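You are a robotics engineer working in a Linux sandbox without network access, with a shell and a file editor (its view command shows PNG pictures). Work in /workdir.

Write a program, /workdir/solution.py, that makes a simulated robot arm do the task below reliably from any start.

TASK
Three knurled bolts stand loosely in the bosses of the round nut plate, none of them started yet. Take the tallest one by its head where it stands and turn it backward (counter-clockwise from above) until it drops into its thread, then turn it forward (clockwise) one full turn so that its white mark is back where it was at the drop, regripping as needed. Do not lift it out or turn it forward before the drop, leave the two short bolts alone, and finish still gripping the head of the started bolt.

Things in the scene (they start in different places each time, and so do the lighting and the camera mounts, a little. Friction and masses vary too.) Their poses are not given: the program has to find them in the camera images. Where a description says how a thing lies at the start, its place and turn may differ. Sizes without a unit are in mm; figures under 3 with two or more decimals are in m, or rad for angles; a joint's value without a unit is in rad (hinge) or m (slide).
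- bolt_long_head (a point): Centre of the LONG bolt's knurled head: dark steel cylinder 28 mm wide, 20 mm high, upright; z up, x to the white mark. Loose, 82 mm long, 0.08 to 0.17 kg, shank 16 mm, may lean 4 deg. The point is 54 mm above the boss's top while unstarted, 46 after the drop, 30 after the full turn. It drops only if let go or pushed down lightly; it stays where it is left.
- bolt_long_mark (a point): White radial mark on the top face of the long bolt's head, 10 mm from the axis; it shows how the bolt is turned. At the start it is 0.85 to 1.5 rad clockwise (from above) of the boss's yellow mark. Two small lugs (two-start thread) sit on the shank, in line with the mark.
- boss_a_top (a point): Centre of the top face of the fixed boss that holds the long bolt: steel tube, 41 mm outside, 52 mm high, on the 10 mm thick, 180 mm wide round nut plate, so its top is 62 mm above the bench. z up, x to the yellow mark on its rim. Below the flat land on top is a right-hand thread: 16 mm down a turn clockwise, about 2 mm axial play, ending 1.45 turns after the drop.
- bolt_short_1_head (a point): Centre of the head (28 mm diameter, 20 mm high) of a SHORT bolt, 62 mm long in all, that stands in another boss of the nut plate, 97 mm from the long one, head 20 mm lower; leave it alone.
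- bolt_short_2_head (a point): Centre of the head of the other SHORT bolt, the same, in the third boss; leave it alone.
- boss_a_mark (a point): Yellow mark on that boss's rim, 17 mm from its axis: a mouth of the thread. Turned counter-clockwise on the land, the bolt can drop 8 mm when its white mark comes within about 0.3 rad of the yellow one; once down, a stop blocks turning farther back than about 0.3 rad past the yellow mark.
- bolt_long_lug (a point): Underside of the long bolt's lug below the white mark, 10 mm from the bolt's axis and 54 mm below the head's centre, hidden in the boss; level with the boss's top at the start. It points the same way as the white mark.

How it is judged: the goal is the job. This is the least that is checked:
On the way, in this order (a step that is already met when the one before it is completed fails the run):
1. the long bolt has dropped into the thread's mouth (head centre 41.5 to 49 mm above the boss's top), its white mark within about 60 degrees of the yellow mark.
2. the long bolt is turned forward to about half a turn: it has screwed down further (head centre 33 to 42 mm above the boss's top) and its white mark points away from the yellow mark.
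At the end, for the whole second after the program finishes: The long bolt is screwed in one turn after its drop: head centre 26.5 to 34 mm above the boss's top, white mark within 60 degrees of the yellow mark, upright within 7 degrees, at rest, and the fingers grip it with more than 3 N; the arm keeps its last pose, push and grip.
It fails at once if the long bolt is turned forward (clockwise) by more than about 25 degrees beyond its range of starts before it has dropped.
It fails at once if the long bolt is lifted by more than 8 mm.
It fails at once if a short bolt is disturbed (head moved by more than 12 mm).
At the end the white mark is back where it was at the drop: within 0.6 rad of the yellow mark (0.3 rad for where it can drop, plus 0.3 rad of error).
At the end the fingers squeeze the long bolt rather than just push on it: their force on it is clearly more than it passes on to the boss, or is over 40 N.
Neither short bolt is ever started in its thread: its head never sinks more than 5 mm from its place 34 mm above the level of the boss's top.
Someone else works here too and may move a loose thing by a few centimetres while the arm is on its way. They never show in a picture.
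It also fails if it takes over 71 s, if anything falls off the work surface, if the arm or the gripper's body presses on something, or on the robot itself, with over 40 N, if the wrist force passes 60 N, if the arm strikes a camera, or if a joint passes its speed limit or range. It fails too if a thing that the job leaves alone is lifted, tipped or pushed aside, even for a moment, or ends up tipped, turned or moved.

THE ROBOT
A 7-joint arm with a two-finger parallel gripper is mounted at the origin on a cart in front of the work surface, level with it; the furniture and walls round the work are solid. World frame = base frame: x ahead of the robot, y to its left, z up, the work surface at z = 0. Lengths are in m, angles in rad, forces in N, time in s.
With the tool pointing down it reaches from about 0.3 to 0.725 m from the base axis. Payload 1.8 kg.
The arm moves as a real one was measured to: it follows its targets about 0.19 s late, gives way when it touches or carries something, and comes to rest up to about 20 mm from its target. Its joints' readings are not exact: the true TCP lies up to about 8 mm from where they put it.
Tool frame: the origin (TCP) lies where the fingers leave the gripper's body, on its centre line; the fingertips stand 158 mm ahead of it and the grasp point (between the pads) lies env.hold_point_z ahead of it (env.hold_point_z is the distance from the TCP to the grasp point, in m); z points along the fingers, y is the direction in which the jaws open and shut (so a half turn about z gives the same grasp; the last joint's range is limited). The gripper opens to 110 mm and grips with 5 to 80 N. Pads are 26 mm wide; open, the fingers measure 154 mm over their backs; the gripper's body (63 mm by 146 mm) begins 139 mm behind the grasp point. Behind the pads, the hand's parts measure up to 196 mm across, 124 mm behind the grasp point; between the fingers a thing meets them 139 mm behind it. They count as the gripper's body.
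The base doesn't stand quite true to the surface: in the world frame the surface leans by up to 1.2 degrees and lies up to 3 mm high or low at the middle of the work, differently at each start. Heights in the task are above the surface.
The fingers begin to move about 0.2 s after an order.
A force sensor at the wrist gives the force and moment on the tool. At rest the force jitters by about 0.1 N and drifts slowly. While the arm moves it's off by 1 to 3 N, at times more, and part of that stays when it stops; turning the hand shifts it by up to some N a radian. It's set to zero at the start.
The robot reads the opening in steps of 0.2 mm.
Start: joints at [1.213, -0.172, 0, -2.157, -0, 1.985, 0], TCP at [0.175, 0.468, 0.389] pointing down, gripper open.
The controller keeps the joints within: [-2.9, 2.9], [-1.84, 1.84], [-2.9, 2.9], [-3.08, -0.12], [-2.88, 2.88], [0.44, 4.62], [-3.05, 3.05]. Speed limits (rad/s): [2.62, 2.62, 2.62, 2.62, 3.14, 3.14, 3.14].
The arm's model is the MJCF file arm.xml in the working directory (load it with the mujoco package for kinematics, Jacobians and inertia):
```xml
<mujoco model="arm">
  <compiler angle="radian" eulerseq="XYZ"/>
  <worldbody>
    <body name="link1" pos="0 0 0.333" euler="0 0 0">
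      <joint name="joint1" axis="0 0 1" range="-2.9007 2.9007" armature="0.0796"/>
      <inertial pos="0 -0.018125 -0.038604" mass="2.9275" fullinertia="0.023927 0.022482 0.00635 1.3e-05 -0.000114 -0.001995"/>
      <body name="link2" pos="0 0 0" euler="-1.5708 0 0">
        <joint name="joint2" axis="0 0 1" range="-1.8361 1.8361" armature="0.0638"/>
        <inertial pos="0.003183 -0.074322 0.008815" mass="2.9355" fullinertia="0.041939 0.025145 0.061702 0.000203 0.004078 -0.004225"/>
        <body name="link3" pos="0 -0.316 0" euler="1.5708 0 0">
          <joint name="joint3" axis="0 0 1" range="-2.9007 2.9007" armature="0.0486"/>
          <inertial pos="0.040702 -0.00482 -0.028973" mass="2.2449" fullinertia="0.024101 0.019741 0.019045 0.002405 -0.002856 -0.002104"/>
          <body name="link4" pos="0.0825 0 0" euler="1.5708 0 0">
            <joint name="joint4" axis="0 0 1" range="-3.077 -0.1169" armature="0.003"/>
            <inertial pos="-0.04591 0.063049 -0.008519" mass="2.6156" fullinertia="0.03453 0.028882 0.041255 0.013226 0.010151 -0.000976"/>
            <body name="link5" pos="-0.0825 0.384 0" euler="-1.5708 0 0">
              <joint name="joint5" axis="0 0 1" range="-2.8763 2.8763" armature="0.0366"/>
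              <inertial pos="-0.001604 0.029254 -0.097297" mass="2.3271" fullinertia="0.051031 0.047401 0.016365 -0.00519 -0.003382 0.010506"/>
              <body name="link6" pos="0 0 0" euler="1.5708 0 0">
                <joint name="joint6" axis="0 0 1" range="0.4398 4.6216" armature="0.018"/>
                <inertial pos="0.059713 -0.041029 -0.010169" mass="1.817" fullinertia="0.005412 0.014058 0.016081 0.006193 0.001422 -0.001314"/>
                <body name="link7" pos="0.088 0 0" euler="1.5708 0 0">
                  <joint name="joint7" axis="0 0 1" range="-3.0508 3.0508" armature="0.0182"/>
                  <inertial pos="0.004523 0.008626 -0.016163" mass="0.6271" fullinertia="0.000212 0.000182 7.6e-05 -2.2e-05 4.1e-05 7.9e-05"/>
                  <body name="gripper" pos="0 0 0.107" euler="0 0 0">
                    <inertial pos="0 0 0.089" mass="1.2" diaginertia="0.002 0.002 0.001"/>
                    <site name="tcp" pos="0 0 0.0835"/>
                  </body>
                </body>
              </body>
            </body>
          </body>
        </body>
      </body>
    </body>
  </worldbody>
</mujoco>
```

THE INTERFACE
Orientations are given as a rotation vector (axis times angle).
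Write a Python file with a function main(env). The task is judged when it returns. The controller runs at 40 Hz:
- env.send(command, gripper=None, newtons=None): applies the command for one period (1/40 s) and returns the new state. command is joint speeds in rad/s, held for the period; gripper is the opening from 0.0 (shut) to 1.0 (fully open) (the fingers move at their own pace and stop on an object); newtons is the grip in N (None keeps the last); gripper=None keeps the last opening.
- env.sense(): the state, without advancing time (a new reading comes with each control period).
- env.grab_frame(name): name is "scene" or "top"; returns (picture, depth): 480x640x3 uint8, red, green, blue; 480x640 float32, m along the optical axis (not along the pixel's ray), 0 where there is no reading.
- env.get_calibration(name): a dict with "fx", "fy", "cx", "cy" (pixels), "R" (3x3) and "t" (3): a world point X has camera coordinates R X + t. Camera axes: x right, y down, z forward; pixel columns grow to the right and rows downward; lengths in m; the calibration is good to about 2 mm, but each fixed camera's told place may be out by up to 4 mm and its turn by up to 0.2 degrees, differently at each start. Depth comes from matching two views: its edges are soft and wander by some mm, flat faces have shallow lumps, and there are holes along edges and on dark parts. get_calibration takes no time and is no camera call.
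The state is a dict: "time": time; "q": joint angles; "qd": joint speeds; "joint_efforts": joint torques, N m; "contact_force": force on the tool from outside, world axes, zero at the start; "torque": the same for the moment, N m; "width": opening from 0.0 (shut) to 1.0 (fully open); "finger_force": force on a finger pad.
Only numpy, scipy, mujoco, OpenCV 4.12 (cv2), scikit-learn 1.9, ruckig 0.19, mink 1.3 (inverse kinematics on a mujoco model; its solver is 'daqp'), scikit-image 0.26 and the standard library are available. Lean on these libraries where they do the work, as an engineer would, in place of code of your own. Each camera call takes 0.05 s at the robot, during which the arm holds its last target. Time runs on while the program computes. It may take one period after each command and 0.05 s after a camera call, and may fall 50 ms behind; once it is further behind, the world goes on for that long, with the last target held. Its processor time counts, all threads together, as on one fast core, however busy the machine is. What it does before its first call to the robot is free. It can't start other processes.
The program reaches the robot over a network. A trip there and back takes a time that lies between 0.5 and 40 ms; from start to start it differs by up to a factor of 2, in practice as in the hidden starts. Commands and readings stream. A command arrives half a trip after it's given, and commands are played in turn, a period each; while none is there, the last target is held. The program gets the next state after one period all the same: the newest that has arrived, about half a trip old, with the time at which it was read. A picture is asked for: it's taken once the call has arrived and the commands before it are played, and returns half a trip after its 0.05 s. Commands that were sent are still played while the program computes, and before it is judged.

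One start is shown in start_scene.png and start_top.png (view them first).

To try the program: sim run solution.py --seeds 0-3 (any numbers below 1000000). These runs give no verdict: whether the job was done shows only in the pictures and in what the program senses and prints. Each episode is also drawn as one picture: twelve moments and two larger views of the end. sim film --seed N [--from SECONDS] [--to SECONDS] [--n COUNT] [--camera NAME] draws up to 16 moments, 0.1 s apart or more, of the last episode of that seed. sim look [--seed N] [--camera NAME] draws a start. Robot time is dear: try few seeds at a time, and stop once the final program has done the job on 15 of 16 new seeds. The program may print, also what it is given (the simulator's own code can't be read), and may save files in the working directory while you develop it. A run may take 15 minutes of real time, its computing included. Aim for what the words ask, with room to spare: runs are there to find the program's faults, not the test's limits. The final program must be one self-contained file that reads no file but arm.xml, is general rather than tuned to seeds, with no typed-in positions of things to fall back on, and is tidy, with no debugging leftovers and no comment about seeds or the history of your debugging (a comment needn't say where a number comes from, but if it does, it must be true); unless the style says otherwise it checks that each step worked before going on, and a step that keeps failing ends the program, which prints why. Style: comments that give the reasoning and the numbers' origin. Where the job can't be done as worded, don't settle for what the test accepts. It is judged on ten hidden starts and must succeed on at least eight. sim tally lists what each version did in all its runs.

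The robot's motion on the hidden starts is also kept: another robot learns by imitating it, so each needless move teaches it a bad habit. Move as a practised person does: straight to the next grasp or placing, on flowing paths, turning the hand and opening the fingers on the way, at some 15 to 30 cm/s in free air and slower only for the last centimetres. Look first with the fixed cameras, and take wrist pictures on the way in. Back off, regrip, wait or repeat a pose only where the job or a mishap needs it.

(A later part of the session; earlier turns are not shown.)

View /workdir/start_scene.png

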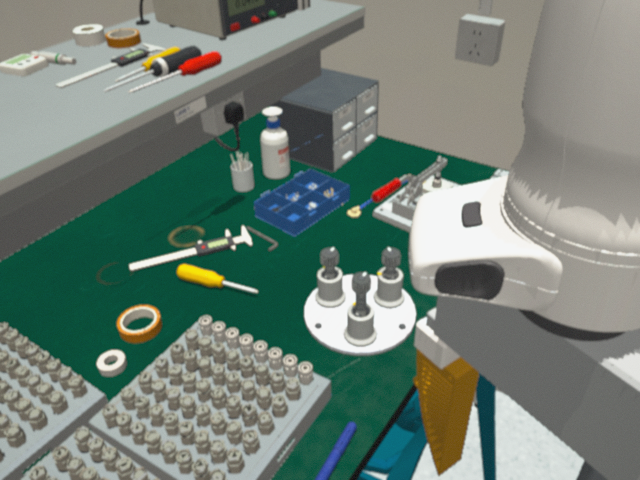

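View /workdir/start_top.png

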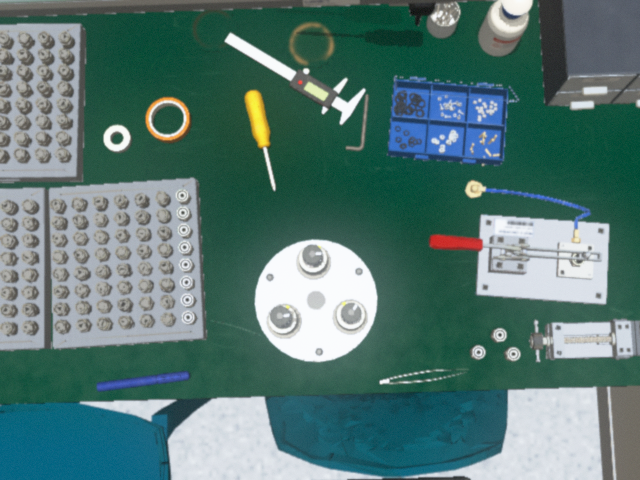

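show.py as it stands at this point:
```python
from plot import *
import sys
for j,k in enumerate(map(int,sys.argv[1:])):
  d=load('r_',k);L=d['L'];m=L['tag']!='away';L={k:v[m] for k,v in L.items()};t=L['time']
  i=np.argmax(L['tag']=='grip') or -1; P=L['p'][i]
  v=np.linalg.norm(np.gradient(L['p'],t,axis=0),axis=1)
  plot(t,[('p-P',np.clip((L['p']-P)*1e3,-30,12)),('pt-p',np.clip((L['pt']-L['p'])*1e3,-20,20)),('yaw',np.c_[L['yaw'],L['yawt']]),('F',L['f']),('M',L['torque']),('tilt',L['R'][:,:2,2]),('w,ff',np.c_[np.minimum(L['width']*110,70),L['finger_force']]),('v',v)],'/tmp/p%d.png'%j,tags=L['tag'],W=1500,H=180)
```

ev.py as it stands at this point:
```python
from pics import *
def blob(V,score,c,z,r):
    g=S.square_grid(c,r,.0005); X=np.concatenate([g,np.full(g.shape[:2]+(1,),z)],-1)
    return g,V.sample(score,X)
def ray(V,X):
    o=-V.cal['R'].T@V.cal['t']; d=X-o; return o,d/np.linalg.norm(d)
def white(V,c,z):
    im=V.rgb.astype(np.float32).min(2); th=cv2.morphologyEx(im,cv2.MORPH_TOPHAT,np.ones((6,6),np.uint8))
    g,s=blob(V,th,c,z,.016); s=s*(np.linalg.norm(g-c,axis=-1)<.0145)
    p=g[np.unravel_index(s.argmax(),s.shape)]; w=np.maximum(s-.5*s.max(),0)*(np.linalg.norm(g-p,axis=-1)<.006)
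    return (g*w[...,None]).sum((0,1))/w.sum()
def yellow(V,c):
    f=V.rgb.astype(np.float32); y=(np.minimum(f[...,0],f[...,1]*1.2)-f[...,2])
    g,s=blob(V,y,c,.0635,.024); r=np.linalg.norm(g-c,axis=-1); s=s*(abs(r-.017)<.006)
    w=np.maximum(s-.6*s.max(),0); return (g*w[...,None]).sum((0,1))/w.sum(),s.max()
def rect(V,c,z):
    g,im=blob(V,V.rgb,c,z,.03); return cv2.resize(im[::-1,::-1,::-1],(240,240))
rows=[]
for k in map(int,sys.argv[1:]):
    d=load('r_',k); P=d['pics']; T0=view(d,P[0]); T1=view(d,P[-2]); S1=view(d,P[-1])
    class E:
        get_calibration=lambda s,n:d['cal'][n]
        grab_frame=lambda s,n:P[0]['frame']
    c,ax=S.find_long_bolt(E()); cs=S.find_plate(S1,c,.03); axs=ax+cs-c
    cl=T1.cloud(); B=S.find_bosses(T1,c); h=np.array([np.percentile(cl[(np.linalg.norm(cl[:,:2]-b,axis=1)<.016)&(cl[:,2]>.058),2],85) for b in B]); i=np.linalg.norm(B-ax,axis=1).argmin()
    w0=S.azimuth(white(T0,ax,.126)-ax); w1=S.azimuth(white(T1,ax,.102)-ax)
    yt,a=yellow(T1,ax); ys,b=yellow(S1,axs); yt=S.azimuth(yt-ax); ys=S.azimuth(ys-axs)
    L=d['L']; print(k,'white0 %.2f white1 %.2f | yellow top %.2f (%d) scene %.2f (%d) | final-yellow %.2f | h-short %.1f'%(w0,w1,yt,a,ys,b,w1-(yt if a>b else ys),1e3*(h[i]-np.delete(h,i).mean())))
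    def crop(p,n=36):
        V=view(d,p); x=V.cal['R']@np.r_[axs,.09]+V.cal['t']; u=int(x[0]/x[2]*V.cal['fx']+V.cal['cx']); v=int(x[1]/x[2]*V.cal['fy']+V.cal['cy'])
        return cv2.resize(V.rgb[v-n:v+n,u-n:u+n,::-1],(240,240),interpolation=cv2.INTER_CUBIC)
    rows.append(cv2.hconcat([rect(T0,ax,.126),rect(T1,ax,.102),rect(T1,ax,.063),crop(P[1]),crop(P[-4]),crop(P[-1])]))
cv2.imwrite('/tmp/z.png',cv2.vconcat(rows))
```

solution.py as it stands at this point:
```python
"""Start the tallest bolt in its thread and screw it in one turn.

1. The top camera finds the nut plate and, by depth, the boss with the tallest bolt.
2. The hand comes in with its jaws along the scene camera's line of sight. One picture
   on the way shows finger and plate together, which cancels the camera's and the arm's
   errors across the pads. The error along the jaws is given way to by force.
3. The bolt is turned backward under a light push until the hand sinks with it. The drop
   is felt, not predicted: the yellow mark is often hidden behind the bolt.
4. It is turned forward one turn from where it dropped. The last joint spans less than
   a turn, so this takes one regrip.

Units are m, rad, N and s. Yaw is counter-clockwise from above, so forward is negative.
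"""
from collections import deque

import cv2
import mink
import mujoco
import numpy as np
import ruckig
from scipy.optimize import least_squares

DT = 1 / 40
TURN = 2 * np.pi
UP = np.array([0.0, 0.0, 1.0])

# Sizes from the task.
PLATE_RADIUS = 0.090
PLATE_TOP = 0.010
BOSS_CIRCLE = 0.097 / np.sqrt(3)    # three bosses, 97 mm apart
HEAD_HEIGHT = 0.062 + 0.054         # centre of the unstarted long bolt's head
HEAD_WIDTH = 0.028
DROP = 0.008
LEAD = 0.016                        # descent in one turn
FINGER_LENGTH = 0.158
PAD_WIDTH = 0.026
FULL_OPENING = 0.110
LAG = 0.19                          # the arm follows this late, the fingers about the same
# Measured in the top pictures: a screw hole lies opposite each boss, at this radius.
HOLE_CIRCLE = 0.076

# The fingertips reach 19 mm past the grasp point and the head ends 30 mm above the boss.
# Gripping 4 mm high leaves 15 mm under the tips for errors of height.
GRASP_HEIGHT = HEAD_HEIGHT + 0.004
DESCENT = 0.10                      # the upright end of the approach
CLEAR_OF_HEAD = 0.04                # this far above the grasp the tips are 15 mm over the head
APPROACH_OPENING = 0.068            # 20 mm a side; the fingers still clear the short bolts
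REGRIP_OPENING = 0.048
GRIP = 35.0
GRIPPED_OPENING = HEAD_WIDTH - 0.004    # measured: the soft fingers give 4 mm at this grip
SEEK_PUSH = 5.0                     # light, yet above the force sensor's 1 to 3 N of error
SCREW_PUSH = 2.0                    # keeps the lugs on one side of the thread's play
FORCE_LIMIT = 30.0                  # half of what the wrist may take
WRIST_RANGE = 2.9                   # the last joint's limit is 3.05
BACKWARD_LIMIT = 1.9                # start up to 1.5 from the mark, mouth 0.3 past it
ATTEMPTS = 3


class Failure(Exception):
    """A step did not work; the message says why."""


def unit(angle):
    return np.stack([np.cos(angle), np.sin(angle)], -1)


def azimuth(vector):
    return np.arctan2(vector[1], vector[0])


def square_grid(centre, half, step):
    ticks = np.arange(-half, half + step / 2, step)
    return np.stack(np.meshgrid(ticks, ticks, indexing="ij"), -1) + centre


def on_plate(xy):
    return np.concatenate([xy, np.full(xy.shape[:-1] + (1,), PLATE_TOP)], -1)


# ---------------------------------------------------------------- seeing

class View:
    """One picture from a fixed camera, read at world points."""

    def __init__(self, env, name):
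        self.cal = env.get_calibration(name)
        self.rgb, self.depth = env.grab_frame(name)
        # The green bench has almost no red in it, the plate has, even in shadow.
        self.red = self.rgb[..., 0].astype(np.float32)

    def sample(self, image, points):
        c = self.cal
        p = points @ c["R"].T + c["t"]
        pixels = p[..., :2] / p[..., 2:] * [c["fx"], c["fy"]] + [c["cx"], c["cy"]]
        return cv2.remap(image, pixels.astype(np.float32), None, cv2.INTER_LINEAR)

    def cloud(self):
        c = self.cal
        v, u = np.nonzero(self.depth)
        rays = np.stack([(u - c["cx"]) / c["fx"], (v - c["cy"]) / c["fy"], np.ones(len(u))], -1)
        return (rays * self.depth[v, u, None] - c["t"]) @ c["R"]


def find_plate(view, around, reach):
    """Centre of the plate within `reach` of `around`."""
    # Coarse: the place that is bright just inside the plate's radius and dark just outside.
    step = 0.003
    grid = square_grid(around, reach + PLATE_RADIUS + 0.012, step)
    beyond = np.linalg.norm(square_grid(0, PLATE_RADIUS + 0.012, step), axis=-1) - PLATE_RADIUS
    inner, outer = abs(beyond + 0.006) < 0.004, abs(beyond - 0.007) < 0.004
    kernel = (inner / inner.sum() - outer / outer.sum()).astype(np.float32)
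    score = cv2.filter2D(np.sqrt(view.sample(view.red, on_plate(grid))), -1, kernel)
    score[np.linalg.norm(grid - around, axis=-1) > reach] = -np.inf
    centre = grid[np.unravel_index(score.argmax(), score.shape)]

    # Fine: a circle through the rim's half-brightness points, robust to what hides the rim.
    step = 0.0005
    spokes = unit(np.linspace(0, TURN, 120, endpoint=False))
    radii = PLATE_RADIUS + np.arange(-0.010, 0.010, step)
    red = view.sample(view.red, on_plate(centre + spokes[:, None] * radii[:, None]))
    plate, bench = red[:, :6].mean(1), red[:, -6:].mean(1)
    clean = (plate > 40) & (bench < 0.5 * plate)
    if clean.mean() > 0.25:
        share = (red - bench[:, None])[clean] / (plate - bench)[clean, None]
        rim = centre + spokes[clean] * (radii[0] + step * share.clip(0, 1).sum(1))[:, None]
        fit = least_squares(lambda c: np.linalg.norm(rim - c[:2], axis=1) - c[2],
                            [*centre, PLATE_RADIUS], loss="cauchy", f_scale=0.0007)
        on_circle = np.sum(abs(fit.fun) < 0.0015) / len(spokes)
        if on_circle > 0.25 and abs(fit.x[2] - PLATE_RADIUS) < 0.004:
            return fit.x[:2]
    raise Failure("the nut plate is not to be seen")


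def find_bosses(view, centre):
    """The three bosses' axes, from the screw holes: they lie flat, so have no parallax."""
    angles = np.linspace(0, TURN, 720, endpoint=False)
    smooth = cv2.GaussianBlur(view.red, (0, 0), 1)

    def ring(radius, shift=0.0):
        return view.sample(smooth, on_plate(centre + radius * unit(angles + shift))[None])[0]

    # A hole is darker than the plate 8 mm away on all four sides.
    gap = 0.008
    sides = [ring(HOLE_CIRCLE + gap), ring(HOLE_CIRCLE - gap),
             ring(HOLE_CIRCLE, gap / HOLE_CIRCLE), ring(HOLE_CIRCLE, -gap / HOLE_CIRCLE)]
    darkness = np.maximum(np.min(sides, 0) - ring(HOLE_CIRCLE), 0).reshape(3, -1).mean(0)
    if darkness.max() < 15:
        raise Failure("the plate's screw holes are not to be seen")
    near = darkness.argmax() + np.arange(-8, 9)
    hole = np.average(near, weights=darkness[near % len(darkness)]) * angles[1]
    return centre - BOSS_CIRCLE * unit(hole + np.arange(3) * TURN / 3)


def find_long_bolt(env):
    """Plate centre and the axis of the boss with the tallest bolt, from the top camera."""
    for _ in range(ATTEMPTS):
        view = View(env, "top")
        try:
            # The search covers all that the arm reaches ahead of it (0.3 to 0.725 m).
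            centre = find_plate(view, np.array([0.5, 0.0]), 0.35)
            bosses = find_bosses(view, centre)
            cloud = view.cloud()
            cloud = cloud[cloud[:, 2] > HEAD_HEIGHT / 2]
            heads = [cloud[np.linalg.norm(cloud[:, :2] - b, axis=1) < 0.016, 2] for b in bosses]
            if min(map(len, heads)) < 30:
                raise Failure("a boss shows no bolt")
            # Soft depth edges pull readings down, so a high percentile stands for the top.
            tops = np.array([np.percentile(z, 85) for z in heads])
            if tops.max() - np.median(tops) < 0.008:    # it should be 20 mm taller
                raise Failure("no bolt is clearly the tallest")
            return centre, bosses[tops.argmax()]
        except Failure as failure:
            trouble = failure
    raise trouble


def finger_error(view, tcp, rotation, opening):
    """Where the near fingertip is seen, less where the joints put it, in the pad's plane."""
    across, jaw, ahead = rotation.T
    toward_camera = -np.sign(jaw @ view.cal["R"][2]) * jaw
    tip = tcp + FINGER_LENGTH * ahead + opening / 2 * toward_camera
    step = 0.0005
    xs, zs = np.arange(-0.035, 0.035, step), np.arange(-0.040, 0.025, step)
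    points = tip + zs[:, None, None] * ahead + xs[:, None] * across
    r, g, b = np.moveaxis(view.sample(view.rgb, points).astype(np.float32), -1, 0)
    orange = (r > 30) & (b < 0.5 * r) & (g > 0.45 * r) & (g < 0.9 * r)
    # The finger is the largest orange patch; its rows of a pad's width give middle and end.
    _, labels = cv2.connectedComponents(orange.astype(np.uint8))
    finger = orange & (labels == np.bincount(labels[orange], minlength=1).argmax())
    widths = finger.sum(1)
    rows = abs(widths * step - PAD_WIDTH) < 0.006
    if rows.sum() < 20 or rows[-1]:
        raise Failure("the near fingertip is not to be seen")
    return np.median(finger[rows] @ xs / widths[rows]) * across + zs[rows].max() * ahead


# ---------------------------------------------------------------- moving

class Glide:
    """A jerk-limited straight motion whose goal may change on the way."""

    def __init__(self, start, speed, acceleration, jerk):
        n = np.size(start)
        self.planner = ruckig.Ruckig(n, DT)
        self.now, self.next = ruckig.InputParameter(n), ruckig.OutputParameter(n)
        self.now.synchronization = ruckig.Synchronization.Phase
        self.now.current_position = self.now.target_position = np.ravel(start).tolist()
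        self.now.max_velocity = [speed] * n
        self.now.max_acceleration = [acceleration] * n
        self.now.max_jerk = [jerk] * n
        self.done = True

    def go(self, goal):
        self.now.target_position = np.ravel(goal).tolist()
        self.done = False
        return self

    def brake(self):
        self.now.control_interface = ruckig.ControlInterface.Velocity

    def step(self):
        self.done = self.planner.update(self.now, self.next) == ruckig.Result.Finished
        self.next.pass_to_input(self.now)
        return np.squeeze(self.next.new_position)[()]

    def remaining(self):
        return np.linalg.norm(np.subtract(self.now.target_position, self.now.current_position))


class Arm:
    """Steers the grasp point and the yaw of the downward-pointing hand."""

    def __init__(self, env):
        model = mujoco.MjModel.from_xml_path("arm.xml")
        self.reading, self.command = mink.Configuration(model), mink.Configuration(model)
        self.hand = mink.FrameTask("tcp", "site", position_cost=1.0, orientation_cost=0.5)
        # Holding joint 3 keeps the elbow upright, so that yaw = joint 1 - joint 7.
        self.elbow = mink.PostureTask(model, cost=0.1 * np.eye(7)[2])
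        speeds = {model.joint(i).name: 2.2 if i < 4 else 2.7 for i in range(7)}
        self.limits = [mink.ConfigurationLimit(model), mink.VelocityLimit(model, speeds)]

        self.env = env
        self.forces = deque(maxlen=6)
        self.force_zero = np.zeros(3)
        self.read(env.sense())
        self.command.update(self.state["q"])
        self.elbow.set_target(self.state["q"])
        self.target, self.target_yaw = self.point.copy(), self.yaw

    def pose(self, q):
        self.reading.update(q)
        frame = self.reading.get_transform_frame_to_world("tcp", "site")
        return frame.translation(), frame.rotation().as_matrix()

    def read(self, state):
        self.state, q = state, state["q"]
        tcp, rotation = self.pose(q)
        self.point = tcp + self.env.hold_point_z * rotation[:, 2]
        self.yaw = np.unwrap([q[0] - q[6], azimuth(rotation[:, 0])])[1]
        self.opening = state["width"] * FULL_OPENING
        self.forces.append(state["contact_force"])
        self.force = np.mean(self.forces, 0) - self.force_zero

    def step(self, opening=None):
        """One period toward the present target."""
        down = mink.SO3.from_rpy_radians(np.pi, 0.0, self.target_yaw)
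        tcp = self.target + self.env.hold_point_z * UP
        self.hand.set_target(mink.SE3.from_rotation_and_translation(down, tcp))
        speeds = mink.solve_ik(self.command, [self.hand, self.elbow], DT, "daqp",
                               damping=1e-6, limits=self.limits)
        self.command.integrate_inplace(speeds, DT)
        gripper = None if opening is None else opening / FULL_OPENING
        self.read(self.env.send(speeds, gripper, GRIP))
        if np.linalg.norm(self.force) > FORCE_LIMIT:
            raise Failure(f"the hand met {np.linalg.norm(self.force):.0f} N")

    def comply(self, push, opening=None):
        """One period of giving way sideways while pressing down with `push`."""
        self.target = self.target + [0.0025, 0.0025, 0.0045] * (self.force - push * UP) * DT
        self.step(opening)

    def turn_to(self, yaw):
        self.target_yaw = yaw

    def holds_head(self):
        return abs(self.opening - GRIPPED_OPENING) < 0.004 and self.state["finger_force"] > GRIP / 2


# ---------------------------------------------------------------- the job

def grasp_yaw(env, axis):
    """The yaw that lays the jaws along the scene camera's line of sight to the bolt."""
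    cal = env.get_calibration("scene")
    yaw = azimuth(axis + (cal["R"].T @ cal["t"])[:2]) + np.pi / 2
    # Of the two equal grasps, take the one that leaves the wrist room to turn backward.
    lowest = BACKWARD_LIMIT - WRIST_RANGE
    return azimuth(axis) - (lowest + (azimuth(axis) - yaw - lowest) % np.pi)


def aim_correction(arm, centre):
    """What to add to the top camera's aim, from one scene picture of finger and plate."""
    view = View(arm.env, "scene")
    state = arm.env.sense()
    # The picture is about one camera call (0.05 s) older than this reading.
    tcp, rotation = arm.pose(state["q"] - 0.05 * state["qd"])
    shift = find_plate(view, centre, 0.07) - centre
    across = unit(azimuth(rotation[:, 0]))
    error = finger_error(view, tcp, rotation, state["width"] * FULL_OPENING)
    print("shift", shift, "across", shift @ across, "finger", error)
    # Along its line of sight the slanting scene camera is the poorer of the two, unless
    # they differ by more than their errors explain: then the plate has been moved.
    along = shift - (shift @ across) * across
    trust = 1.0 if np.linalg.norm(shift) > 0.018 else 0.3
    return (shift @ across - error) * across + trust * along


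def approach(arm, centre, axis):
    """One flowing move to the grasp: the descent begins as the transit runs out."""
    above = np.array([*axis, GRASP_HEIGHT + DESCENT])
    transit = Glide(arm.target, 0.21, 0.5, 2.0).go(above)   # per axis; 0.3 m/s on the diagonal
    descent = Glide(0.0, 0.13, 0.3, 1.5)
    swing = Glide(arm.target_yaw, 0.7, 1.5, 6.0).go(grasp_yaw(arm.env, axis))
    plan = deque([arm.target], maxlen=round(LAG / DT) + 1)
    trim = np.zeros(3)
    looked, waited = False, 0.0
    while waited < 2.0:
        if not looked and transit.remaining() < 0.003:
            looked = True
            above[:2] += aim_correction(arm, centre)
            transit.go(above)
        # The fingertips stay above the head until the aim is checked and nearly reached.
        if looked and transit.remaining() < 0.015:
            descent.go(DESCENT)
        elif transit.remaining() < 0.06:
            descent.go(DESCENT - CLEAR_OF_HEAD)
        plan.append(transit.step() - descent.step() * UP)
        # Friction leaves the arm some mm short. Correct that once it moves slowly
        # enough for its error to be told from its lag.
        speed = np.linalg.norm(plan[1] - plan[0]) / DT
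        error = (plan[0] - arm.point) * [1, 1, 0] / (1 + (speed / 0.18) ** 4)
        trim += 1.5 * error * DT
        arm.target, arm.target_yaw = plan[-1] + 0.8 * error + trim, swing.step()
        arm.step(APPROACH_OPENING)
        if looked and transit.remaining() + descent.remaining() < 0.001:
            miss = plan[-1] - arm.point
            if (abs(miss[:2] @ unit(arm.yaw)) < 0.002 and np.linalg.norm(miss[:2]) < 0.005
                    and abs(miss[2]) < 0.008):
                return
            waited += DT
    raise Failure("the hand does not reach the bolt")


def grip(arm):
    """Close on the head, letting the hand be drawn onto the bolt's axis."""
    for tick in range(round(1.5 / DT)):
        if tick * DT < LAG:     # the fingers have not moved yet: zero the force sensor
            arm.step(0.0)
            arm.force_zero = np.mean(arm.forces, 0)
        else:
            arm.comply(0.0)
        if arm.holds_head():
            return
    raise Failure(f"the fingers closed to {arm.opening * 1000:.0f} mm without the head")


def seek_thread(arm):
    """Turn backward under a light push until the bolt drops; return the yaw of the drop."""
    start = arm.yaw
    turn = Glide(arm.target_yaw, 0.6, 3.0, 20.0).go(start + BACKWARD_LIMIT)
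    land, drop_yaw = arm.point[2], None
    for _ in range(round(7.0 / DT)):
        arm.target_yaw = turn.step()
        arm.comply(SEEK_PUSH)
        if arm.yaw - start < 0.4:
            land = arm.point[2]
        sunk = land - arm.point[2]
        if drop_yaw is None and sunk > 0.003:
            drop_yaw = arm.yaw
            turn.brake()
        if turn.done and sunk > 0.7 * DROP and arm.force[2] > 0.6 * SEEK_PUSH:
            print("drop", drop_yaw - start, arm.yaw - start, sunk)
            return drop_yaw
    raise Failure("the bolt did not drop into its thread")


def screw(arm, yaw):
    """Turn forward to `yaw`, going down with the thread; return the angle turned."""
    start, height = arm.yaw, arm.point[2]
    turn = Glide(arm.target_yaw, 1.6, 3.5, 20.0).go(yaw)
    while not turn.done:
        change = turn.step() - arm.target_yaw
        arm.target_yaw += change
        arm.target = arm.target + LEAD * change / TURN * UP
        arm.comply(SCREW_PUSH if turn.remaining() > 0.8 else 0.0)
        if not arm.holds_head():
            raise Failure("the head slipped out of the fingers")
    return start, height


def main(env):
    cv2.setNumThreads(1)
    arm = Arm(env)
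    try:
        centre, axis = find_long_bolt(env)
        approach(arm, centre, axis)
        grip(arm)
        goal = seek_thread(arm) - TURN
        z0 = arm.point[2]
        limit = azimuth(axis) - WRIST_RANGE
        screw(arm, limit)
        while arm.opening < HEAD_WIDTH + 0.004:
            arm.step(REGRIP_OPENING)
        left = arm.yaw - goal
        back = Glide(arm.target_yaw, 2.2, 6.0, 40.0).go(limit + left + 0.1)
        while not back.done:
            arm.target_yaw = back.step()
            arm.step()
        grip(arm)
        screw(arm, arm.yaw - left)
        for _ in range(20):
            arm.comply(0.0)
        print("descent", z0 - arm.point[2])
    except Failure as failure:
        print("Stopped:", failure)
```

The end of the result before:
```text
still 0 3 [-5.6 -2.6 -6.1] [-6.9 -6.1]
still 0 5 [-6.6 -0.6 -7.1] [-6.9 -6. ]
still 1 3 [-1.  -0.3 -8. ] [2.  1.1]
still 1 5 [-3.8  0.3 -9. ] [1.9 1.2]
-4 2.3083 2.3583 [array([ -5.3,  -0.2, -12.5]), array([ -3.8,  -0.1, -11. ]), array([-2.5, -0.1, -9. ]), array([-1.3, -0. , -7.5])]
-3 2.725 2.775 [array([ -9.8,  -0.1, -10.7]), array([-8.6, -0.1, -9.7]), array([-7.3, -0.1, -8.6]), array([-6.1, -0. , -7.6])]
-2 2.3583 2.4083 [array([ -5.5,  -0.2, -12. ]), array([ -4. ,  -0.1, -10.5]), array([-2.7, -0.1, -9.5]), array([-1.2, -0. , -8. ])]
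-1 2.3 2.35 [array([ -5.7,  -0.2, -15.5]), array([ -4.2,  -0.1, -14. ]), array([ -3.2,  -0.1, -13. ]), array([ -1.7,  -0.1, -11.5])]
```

```bash
cd /workdir; python - <<'E'
s=open('solution.py').read()
a=s.index('# ---------------------------------------------------------------- the job')
s=s[:a]+'''# ---------------------------------------------------------------- the job

def grasp_yaw(env, axis):
    """The yaw that lays the jaws along the scene camera's line of sight to the bolt."""
    yaw = azimuth(axis - camera_place(env.get_calibration("scene"))[:2]) + np.pi / 2
    # Of the two equal grasps, take the one that leaves the wrist room to turn backward.
    lowest = BACKWARD_LIMIT - WRIST_RANGE
    return azimuth(axis) - (lowest + (azimuth(axis) - yaw - lowest) % np.pi)


def aim_correction(arm, centre):
    """What to add to the top camera's aim, from one scene picture of finger and plate."""
    view = View(arm.env, "scene")
    state = arm.env.sense()
    # The picture is about one camera call (0.05 s) older than this reading.
    tcp, rotation = arm.pose(state["q"] - 0.05 * state["qd"])
    hand = finger_error(view, tcp, rotation, state["width"] * FULL_OPENING)
    plate = np.append(find_plate(view, centre, 0.07) - centre, 0.0)
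    print("DBG hand", (hand*1e3).round(1), "plate", (plate*1e3).round(1))
    # The two cameras' errors explain up to about 25 mm; more, and the plate was moved.
    moved = plate if np.linalg.norm(plate) > 0.025 else np.zeros(3)
    # A picture says nothing along its line of sight, so correct only square to it.
    sight = on_plate(centre) + GRASP_HEIGHT * UP - camera_place(view.cal)
    mismatch = plate - moved - hand
    print("DBG corr", (1e3*(mismatch - sight * (mismatch @ sight) / (sight @ sight))).round(1))
    return moved + mismatch - sight * (mismatch @ sight) / (sight @ sight)


def approach(arm, centre, axis):
    """One flowing move to the grasp: the descent begins as the transit runs out."""
    above = np.array([*axis, GRASP_HEIGHT + DESCENT])
    transit = Glide(arm.target, 0.21, 0.5, 2.0).go(above)   # per axis; 0.3 m/s on the diagonal
    descent = Glide(0.0, 0.13, 0.3, 1.5)
    swing = Glide(arm.target_yaw, 0.7, 1.5, 6.0).go(grasp_yaw(arm.env, axis))
    plan = deque([arm.target], maxlen=round(LAG / DT) + 1)
    trim = np.zeros(3)
    looked = False
    for _ in ticks(8.0):
        if not looked and transit.remaining() < 0.003:
            transit.go(above + retried(aim_correction, arm, centre))
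            looked = True
        # The fingertips stay above the head until the aim is checked and nearly reached.
        if looked and transit.remaining() < 0.015:
            descent.go(DESCENT)
        elif transit.remaining() < 0.06:
            descent.go(DESCENT - CLEAR_OF_HEAD)
        plan.append(transit.step() - descent.step() * UP)
        # Friction leaves the arm some mm to the side. Correct that once it moves slowly
        # enough for its error to be told from its lag.
        speed = np.linalg.norm(plan[1] - plan[0]) / DT
        error = (plan[0] - arm.point) * [1, 1, 0] / (1 + (speed / 0.18) ** 4)
        trim += 1.5 * error * DT
        arm.target, arm.target_yaw = plan[-1] + 0.8 * error + trim, swing.step()
        arm.step(APPROACH_OPENING)
        # Across the pads matters most. The last mm of descent pass while the fingers start.
        miss = plan[-1] - arm.point
        if (looked and transit.remaining() + descent.remaining() < 0.001
                and abs(miss[:2] @ unit(arm.yaw)) < 0.002
                and np.linalg.norm(miss[:2]) < 0.005 and abs(miss[2]) < 0.008):
            return
    raise Failure("the hand does not reach the bolt")


def grip(arm):
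    """Close on the head, letting the hand be drawn onto it. A miss reopens the fingers."""
    opening = arm.opening
    for _ in ticks(1.0):
        if arm.opening > opening - 0.001:   # nothing is touched yet: zero the force sensor
            arm.zero_force()
        arm.comply(0.0, opening=0.0)
        if arm.holds_head():
            return
    closed_to = arm.opening
    release(arm)
    raise Failure(f"the fingers closed to {closed_to * 1000:.0f} mm without gripping the head")


def release(arm):
    for _ in ticks(1.0):
        arm.step(REGRIP_OPENING)
        if arm.opening > HEAD_WIDTH + 0.002:
            return
    raise Failure("the fingers do not open")


def take_head(arm, centre, axis):
    approach(arm, centre, axis)
    grip(arm)


def seek_thread(arm):
    """Turn backward under a light push until the bolt has dropped.

    Returns the hand's yaw at the drop and its height on the land before it.
    """
    start, land = arm.yaw, arm.point[2]
    # At 0.6 rad/s the lugs are over the 0.6 rad mouth for a second: time enough to sink.
    turn = Glide(arm.target_yaw, 0.6, 3.0, 20.0).go(start + BACKWARD_LIMIT)
    for _ in ticks(BACKWARD_LIMIT / 0.6 + 1.5):
        arm.target_yaw = turn.step()
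        arm.comply(SEEK_PUSH)
        arm.check_grip()
        if arm.yaw - start < 0.4:           # the mouth is at least 0.55 rad away
            land = arm.point[2]
        if land - arm.point[2] > DROP / 3:
            break
    else:
        raise Failure("the bolt did not drop into its thread")

    drop_yaw = arm.yaw
    turn.brake()
    for elapsed in ticks(3.0):
        arm.target_yaw = turn.step()
        # A bolt gripped askew can bind part way down, so the push grows up to double.
        arm.comply(SEEK_PUSH * min(1 + elapsed, 2))
        arm.check_grip()
        sunk, push = land - arm.point[2], arm.force[2]
        seated = sunk > DROP - PLAY and push > SEEK_PUSH / 2
        firm = sunk > DROP / 2 and push > 1.6 * SEEK_PUSH
        if turn.done and (seated or firm):
            print("DBG drop at %.2f stop at %.2f sunk %.1f push %.1f after %.2f" % (drop_yaw - start, arm.yaw - start, sunk*1e3, push, elapsed))
            return drop_yaw, land
    raise Failure("the bolt began to drop but does not seat in its thread")


def screw(arm, yaw):
    """Turn forward to `yaw`, going down with the thread."""
    turn = Glide(arm.target_yaw, 1.6, 3.5, 20.0).go(yaw)
    while not turn.done:
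        change = turn.step() - arm.target_yaw
        arm.target_yaw += change
        arm.target = arm.target + LEAD * change / TURN * UP
        # The push ends early, so that the hand does not spring down when it lets go.
        arm.comply(SCREW_PUSH if turn.remaining() > 0.8 else 0.0)
        arm.check_grip()


def check_descent(descent, turned):
    """Only a bolt that turns with the hand, in its thread, goes down by the lead."""
    due = DROP + LEAD * turned / TURN
    print("DBG descent %.1f due %.1f" % (descent*1e3, due*1e3))
    if abs(descent - due) > 2 * PLAY:
        raise Failure(f"the bolt went down {descent * 1000:.0f} mm, not {due * 1000:.0f} mm")


def wind_back(arm, yaw):
    """Swing the open hand backward round the head."""
    swing = Glide(arm.target_yaw, 2.2, 6.0, 40.0).go(yaw)
    while not swing.done:
        arm.target_yaw = swing.step()
        arm.step()


def start_bolt(arm):
    centre, axis = retried(find_long_bolt, arm.env)
    retried(take_head, arm, centre, axis)
    drop_yaw, land = seek_thread(arm)

    # As far as the wrist goes, then back by just what is left of the turn.
    wrist_end = azimuth(axis) - WRIST_RANGE
    screw(arm, wrist_end)
    release(arm)
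    turned, descent = drop_yaw - arm.yaw, land - arm.point[2]
    check_descent(descent, turned)
    wind_back(arm, wrist_end + TURN - turned)
    retried(grip, arm)

    regrip_yaw, regrip_height = arm.yaw, arm.point[2]
    screw(arm, regrip_yaw - (TURN - turned))
    for _ in ticks(3 * LAG):                # let the arm catch up and come to rest
        arm.comply(0.0)
    arm.check_grip()
    turned += regrip_yaw - arm.yaw
    descent += regrip_height - arm.point[2]
    check_descent(descent, turned)
    if abs(turned - TURN) > 0.2:
        raise Failure(f"the bolt stopped after {turned / TURN:.2f} of a turn")
    print(f"Done: {turned / TURN:.2f} turn after the drop, {descent * 1000:.0f} mm down in all.")


def main(env):
    cv2.setNumThreads(1)
    try:
        start_bolt(Arm(env))
    except Failure as failure:
        print(f"Stopped: {failure}.")
'''
a=s.index('def find_long_bolt('); b=s.index('def finger_error(')
s=s[:a]+'''def find_long_bolt(env):
    """Plate centre and the axis of the boss with the tallest bolt, from the top camera."""
    view = View(env, "top")
    # The search covers the bench ahead of the arm, which reaches from 0.3 to 0.725 m.
    centre = find_plate(view, np.array([0.5, 0.0]), 0.35)
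    bosses = find_bosses(view, centre)
    cloud = view.cloud()
    cloud = cloud[cloud[:, 2] > HEAD_HEIGHT / 2]
    heads = [cloud[np.linalg.norm(cloud[:, :2] - boss, axis=1) < 0.016, 2] for boss in bosses]
    if min(map(len, heads)) < 30:
        raise Failure("a boss shows no bolt")
    # Soft depth edges pull readings down, so a high percentile stands for the head's top.
    tops = np.array([np.percentile(z, 85) for z in heads])
    if tops.max() - np.median(tops) < 0.008:    # it should be 20 mm taller
        raise Failure("no bolt is clearly the tallest")
    return centre, bosses[tops.argmax()]


'''+s[b:]
s=s.replace('''def unit(angle):''','''def retried(step, *args):
    for _ in range(ATTEMPTS - 1):
        try:
            return step(*args)
        except Overload:
            raise
        except Failure as failure:
            print(f"Trying again: {failure}.")
    return step(*args)


def ticks(seconds):
    return np.arange(0, seconds, DT)


def unit(angle):''')
s=s.replace('''    """A step did not work; the message says why."""
''','''    """A step did not work; the message says why."""


class Overload(Failure):
    """The hand met too much force for another try to be safe."""
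''')
s=s.replace('raise Failure(f"the hand met','raise Overload(f"the hand met')
s=s.replace('''    ticks = np.arange(-half, half + step / 2, step)
    return np.stack(np.meshgrid(ticks, ticks,''','''    side = np.arange(-half, half + step / 2, step)
    return np.stack(np.meshgrid(side, side,''')
s=s.replace('''class View:''','''def camera_place(cal):
    return -cal["R"].T @ cal["t"]


class View:''')
s=s.replace("FINGER_LENGTH = 0.158","PLAY = 0.002                        # of the thread, along its axis\nFINGER_LENGTH = 0.158")
a=s.index('    def comply('); b=s.index('    def holds_head')
s=s[:a]+'''    def comply(self, push, opening=None):
        """One period of giving way sideways while pressing down with `push`."""
        self.target = self.target + GIVE * (self.force - push * UP) * DT
        self.step(opening)

    def zero_force(self):
        self.force_zero = np.mean(self.forces, 0)
        self.force = np.zeros(3)

'''+s[b:]
s=s.replace('''> GRIP / 2
''','''> GRIP / 2

    def check_grip(self):
        if not self.holds_head():
            raise Failure("the head slipped out of the fingers")
''')
s=s.replace("FORCE_LIMIT = 30.0","""# m/s per N of force error. The arm yields about 1 mm per N, so this settles in about
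# 0.3 s; much more would ring, given the lag.
GIVE = np.array([0.0025, 0.0025, 0.004])
FORCE_LIMIT = 30.0""")
open('solution.py','w').write(s)

s=open('ev.py').read()
s=s.replace("def rect(","""def mark_angle(V,c,z):
    # head centre from its outline, then the direction of the white mark from it
    w=white(V,c,z); f=V.rgb.astype(np.float32); best=None
    g=S.square_grid(c,.007,.0005).reshape(-1,2); ang=np.linspace(0,2*np.pi,48,endpoint=False); u=S.unit(ang)
    def at(r): 
        p=g[:,None]+r*u; return V.sample(f,np.concatenate([p,np.full(p.shape[:2]+(1,),z)],-1))
    e=np.minimum(np.abs(at(.0155)-at(.0125)).sum(-1),150).mean(1)-1.5*np.minimum(np.abs(at(.012)-at(.009)).sum(-1),60).mean(1)
    h=g[e.argmax()]; return S.azimuth(w-h),h
def rect(""")
s=s.replace("w0=S.azimuth(white(T0,ax,.126)-ax); w1=S.azimuth(white(T1,ax,.102)-ax)","w0,h0=mark_angle(T0,ax,.126); w1,h1=mark_angle(T1,ax,.102)")
s=s.replace("| h-short %.1f'%(","| h-short %.1f off %.1f'%(").replace(".mean())))",".mean()),1e3*np.linalg.norm(h1-ax)))")
s=s.replace("cv2.imwrite('/tmp/z.png',cv2.vconcat(rows))","cv2.imwrite('/tmp/z.png',cv2.vconcat(rows))")
open('ev.py','w').write(s)
E
python ev.py -3 -2 -1
cat solution.py devtail.py > dev.py; sim run dev.py --seeds 1-6 | grep -v drawn; python show.py -6 -5 -4 -3 -2 -1; python ev.py -6 -5 -4 -3 -2 -1
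```

View /tmp/p0.png

View /tmp/z.png

```text
-3 white0 1.18 white1 -0.64 | yellow top -0.70 (70) scene 1.34 (3) | final-yellow 0.06 | h-short -3.5 off 3.2
-2 white0 -0.50 white1 0.60 | yellow top 0.71 (89) scene 0.64 (187) | final-yellow -0.04 | h-short -6.4 off 3.4
-1 white0 -2.41 white1 -1.25 | yellow top -1.30 (107) scene 2.18 (4) | final-yellow 0.05 | h-short -0.7 off 3.6
seed 1: ran (19.28 s)
  peaks (forces smoothed over 0.04 s; joint_speed as a share of its limit): {'wrist_N': 6.52, 'joint_speed': 0.65}
  printed:
    DBG hand [-2.3 -1.5 -9.5] plate [2.4 0.1 0. ]
    DBG corr [ 6.6 -1.9  6.4]
    DBG drop at 1.08 stop at 1.29 sunk 7.8 push 2.5 after 0.43
    DBG descent 18.7 due 18.8
    DBG descent 23.7 due 23.9
    Done: 1.00 turn after the drop, 24 mm down in all.
    t_end 14.25
seed 2: ran (19.03 s, 0.05 s of it while the program computed)
  peaks (forces smoothed over 0.04 s; joint_speed as a share of its limit): {'wrist_N': 8.06, 'joint_speed': 0.65}
  printed:
    DBG hand [ -2.8  -1.6 -13. ] plate [-9. 13.  0.]
    DBG corr [1.9 0.1 1.2]
    DBG drop at 1.04 stop at 1.25 sunk 7.8 push 2.6 after 0.48
    DBG descent 18.1 due 18.8
    DBG descent 23.0 due 23.9
    Done: 1.00 turn after the drop, 23 mm down in all.
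    t_end 14.225
seed 3: ran (19.33 s, 0.05 s of it while the program computed)
  peaks (forces smoothed over 0.04 s; joint_speed as a share of its limit): {'wrist_N': 8.63, 'joint_speed': 0.66}
  printed:
    DBG hand [-2.4 -1.2 -5. ] plate [-1.4  9.2  0. ]
    DBG corr [ 5.   4.1 -1. ]
    DBG drop at 1.37 stop at 1.56 sunk 7.5 push 3.2 after 0.35
    DBG descent 18.9 due 19.4
    DBG descent 23.4 due 23.9
    Done: 1.00 turn after the drop, 23 mm down in all.
    t_end 14.475
seed 4: ran (18.81 s, 0.05 s of it while the program computed)
  peaks (forces smoothed over 0.04 s; joint_speed as a share of its limit): {'wrist_N': 7.0, 'joint_speed': 0.65}
  printed:
    DBG hand [-3.8 -2.3 -5. ] plate [ 5.  -2.1  0. ]
    DBG corr [8.7 0.5 5.3]
    DBG drop at 0.78 stop at 0.99 sunk 7.7 push 2.6 after 0.45
    DBG descent 18.4 due 18.3
    DBG descent 24.1 due 23.9
    Done: 1.00 turn after the drop, 24 mm down in all.
    t_end 14.0
seed 5: ran (18.88 s)
  peaks (forces smoothed over 0.04 s; joint_speed as a share of its limit): {'wrist_N': 7.33, 'joint_speed': 0.65}
  printed:
    DBG hand [-0.4 -0.2 -4. ] plate [4.2 1.9 0. ]
    DBG corr [5.5 0.8 2.8]
    DBG drop at 0.89 stop at 1.10 sunk 8.0 push 2.7 after 0.45
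    DBG descent 18.3 due 18.2
    DBG descent 23.9 due 23.9
    Done: 1.00 turn after the drop, 24 mm down in all.
    t_end 13.9
seed 6: ran (19.06 s)
  peaks (forces smoothed over 0.04 s; joint_speed as a share of its limit): {'wrist_N': 4.83, 'joint_speed': 0.65}
  printed:
    DBG hand [-1.4 -1.  -3. ] plate [2.5 0.6 0. ]
    DBG corr [4.4 0.9 2.3]
    DBG drop at 0.83 stop at 1.01 sunk 7.9 push 4.2 after 0.33
    DBG descent 18.0 due 18.1
    DBG descent 23.6 due 23.9
    Done: 1.00 turn after the drop, 24 mm down in all.
    t_end 13.9
6 run
-6 white0 -0.50 white1 0.57 | yellow top 0.69 (122) scene 0.64 (182) | final-yellow -0.07 | h-short -5.5 off 2.1
-5 white0 -1.53 white1 -0.19 | yellow top -0.29 (145) scene -0.31 (234) | final-yellow 0.12 | h-short -5.5 off 3.0
-4 white0 -2.11 white1 -0.98 | yellow top -1.14 (133) scene 1.77 (2) | final-yellow 0.16 | h-short -10.6 off 4.6
-3 white0 -2.41 white1 -1.22 | yellow top -1.30 (123) scene 2.09 (4) | final-yellow 0.08 | h-short -0.0 off 2.1
-2 white0 -1.77 white1 -0.94 | yellow top -0.97 (149) scene 1.91 (9) | final-yellow 0.03 | h-short -3.2 off 1.6
-1 white0 -1.45 white1 -0.05 | yellow top -0.44 (82) scene 1.41 (0) | final-yellow 0.38 | h-short -3.6 off 5.1
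```

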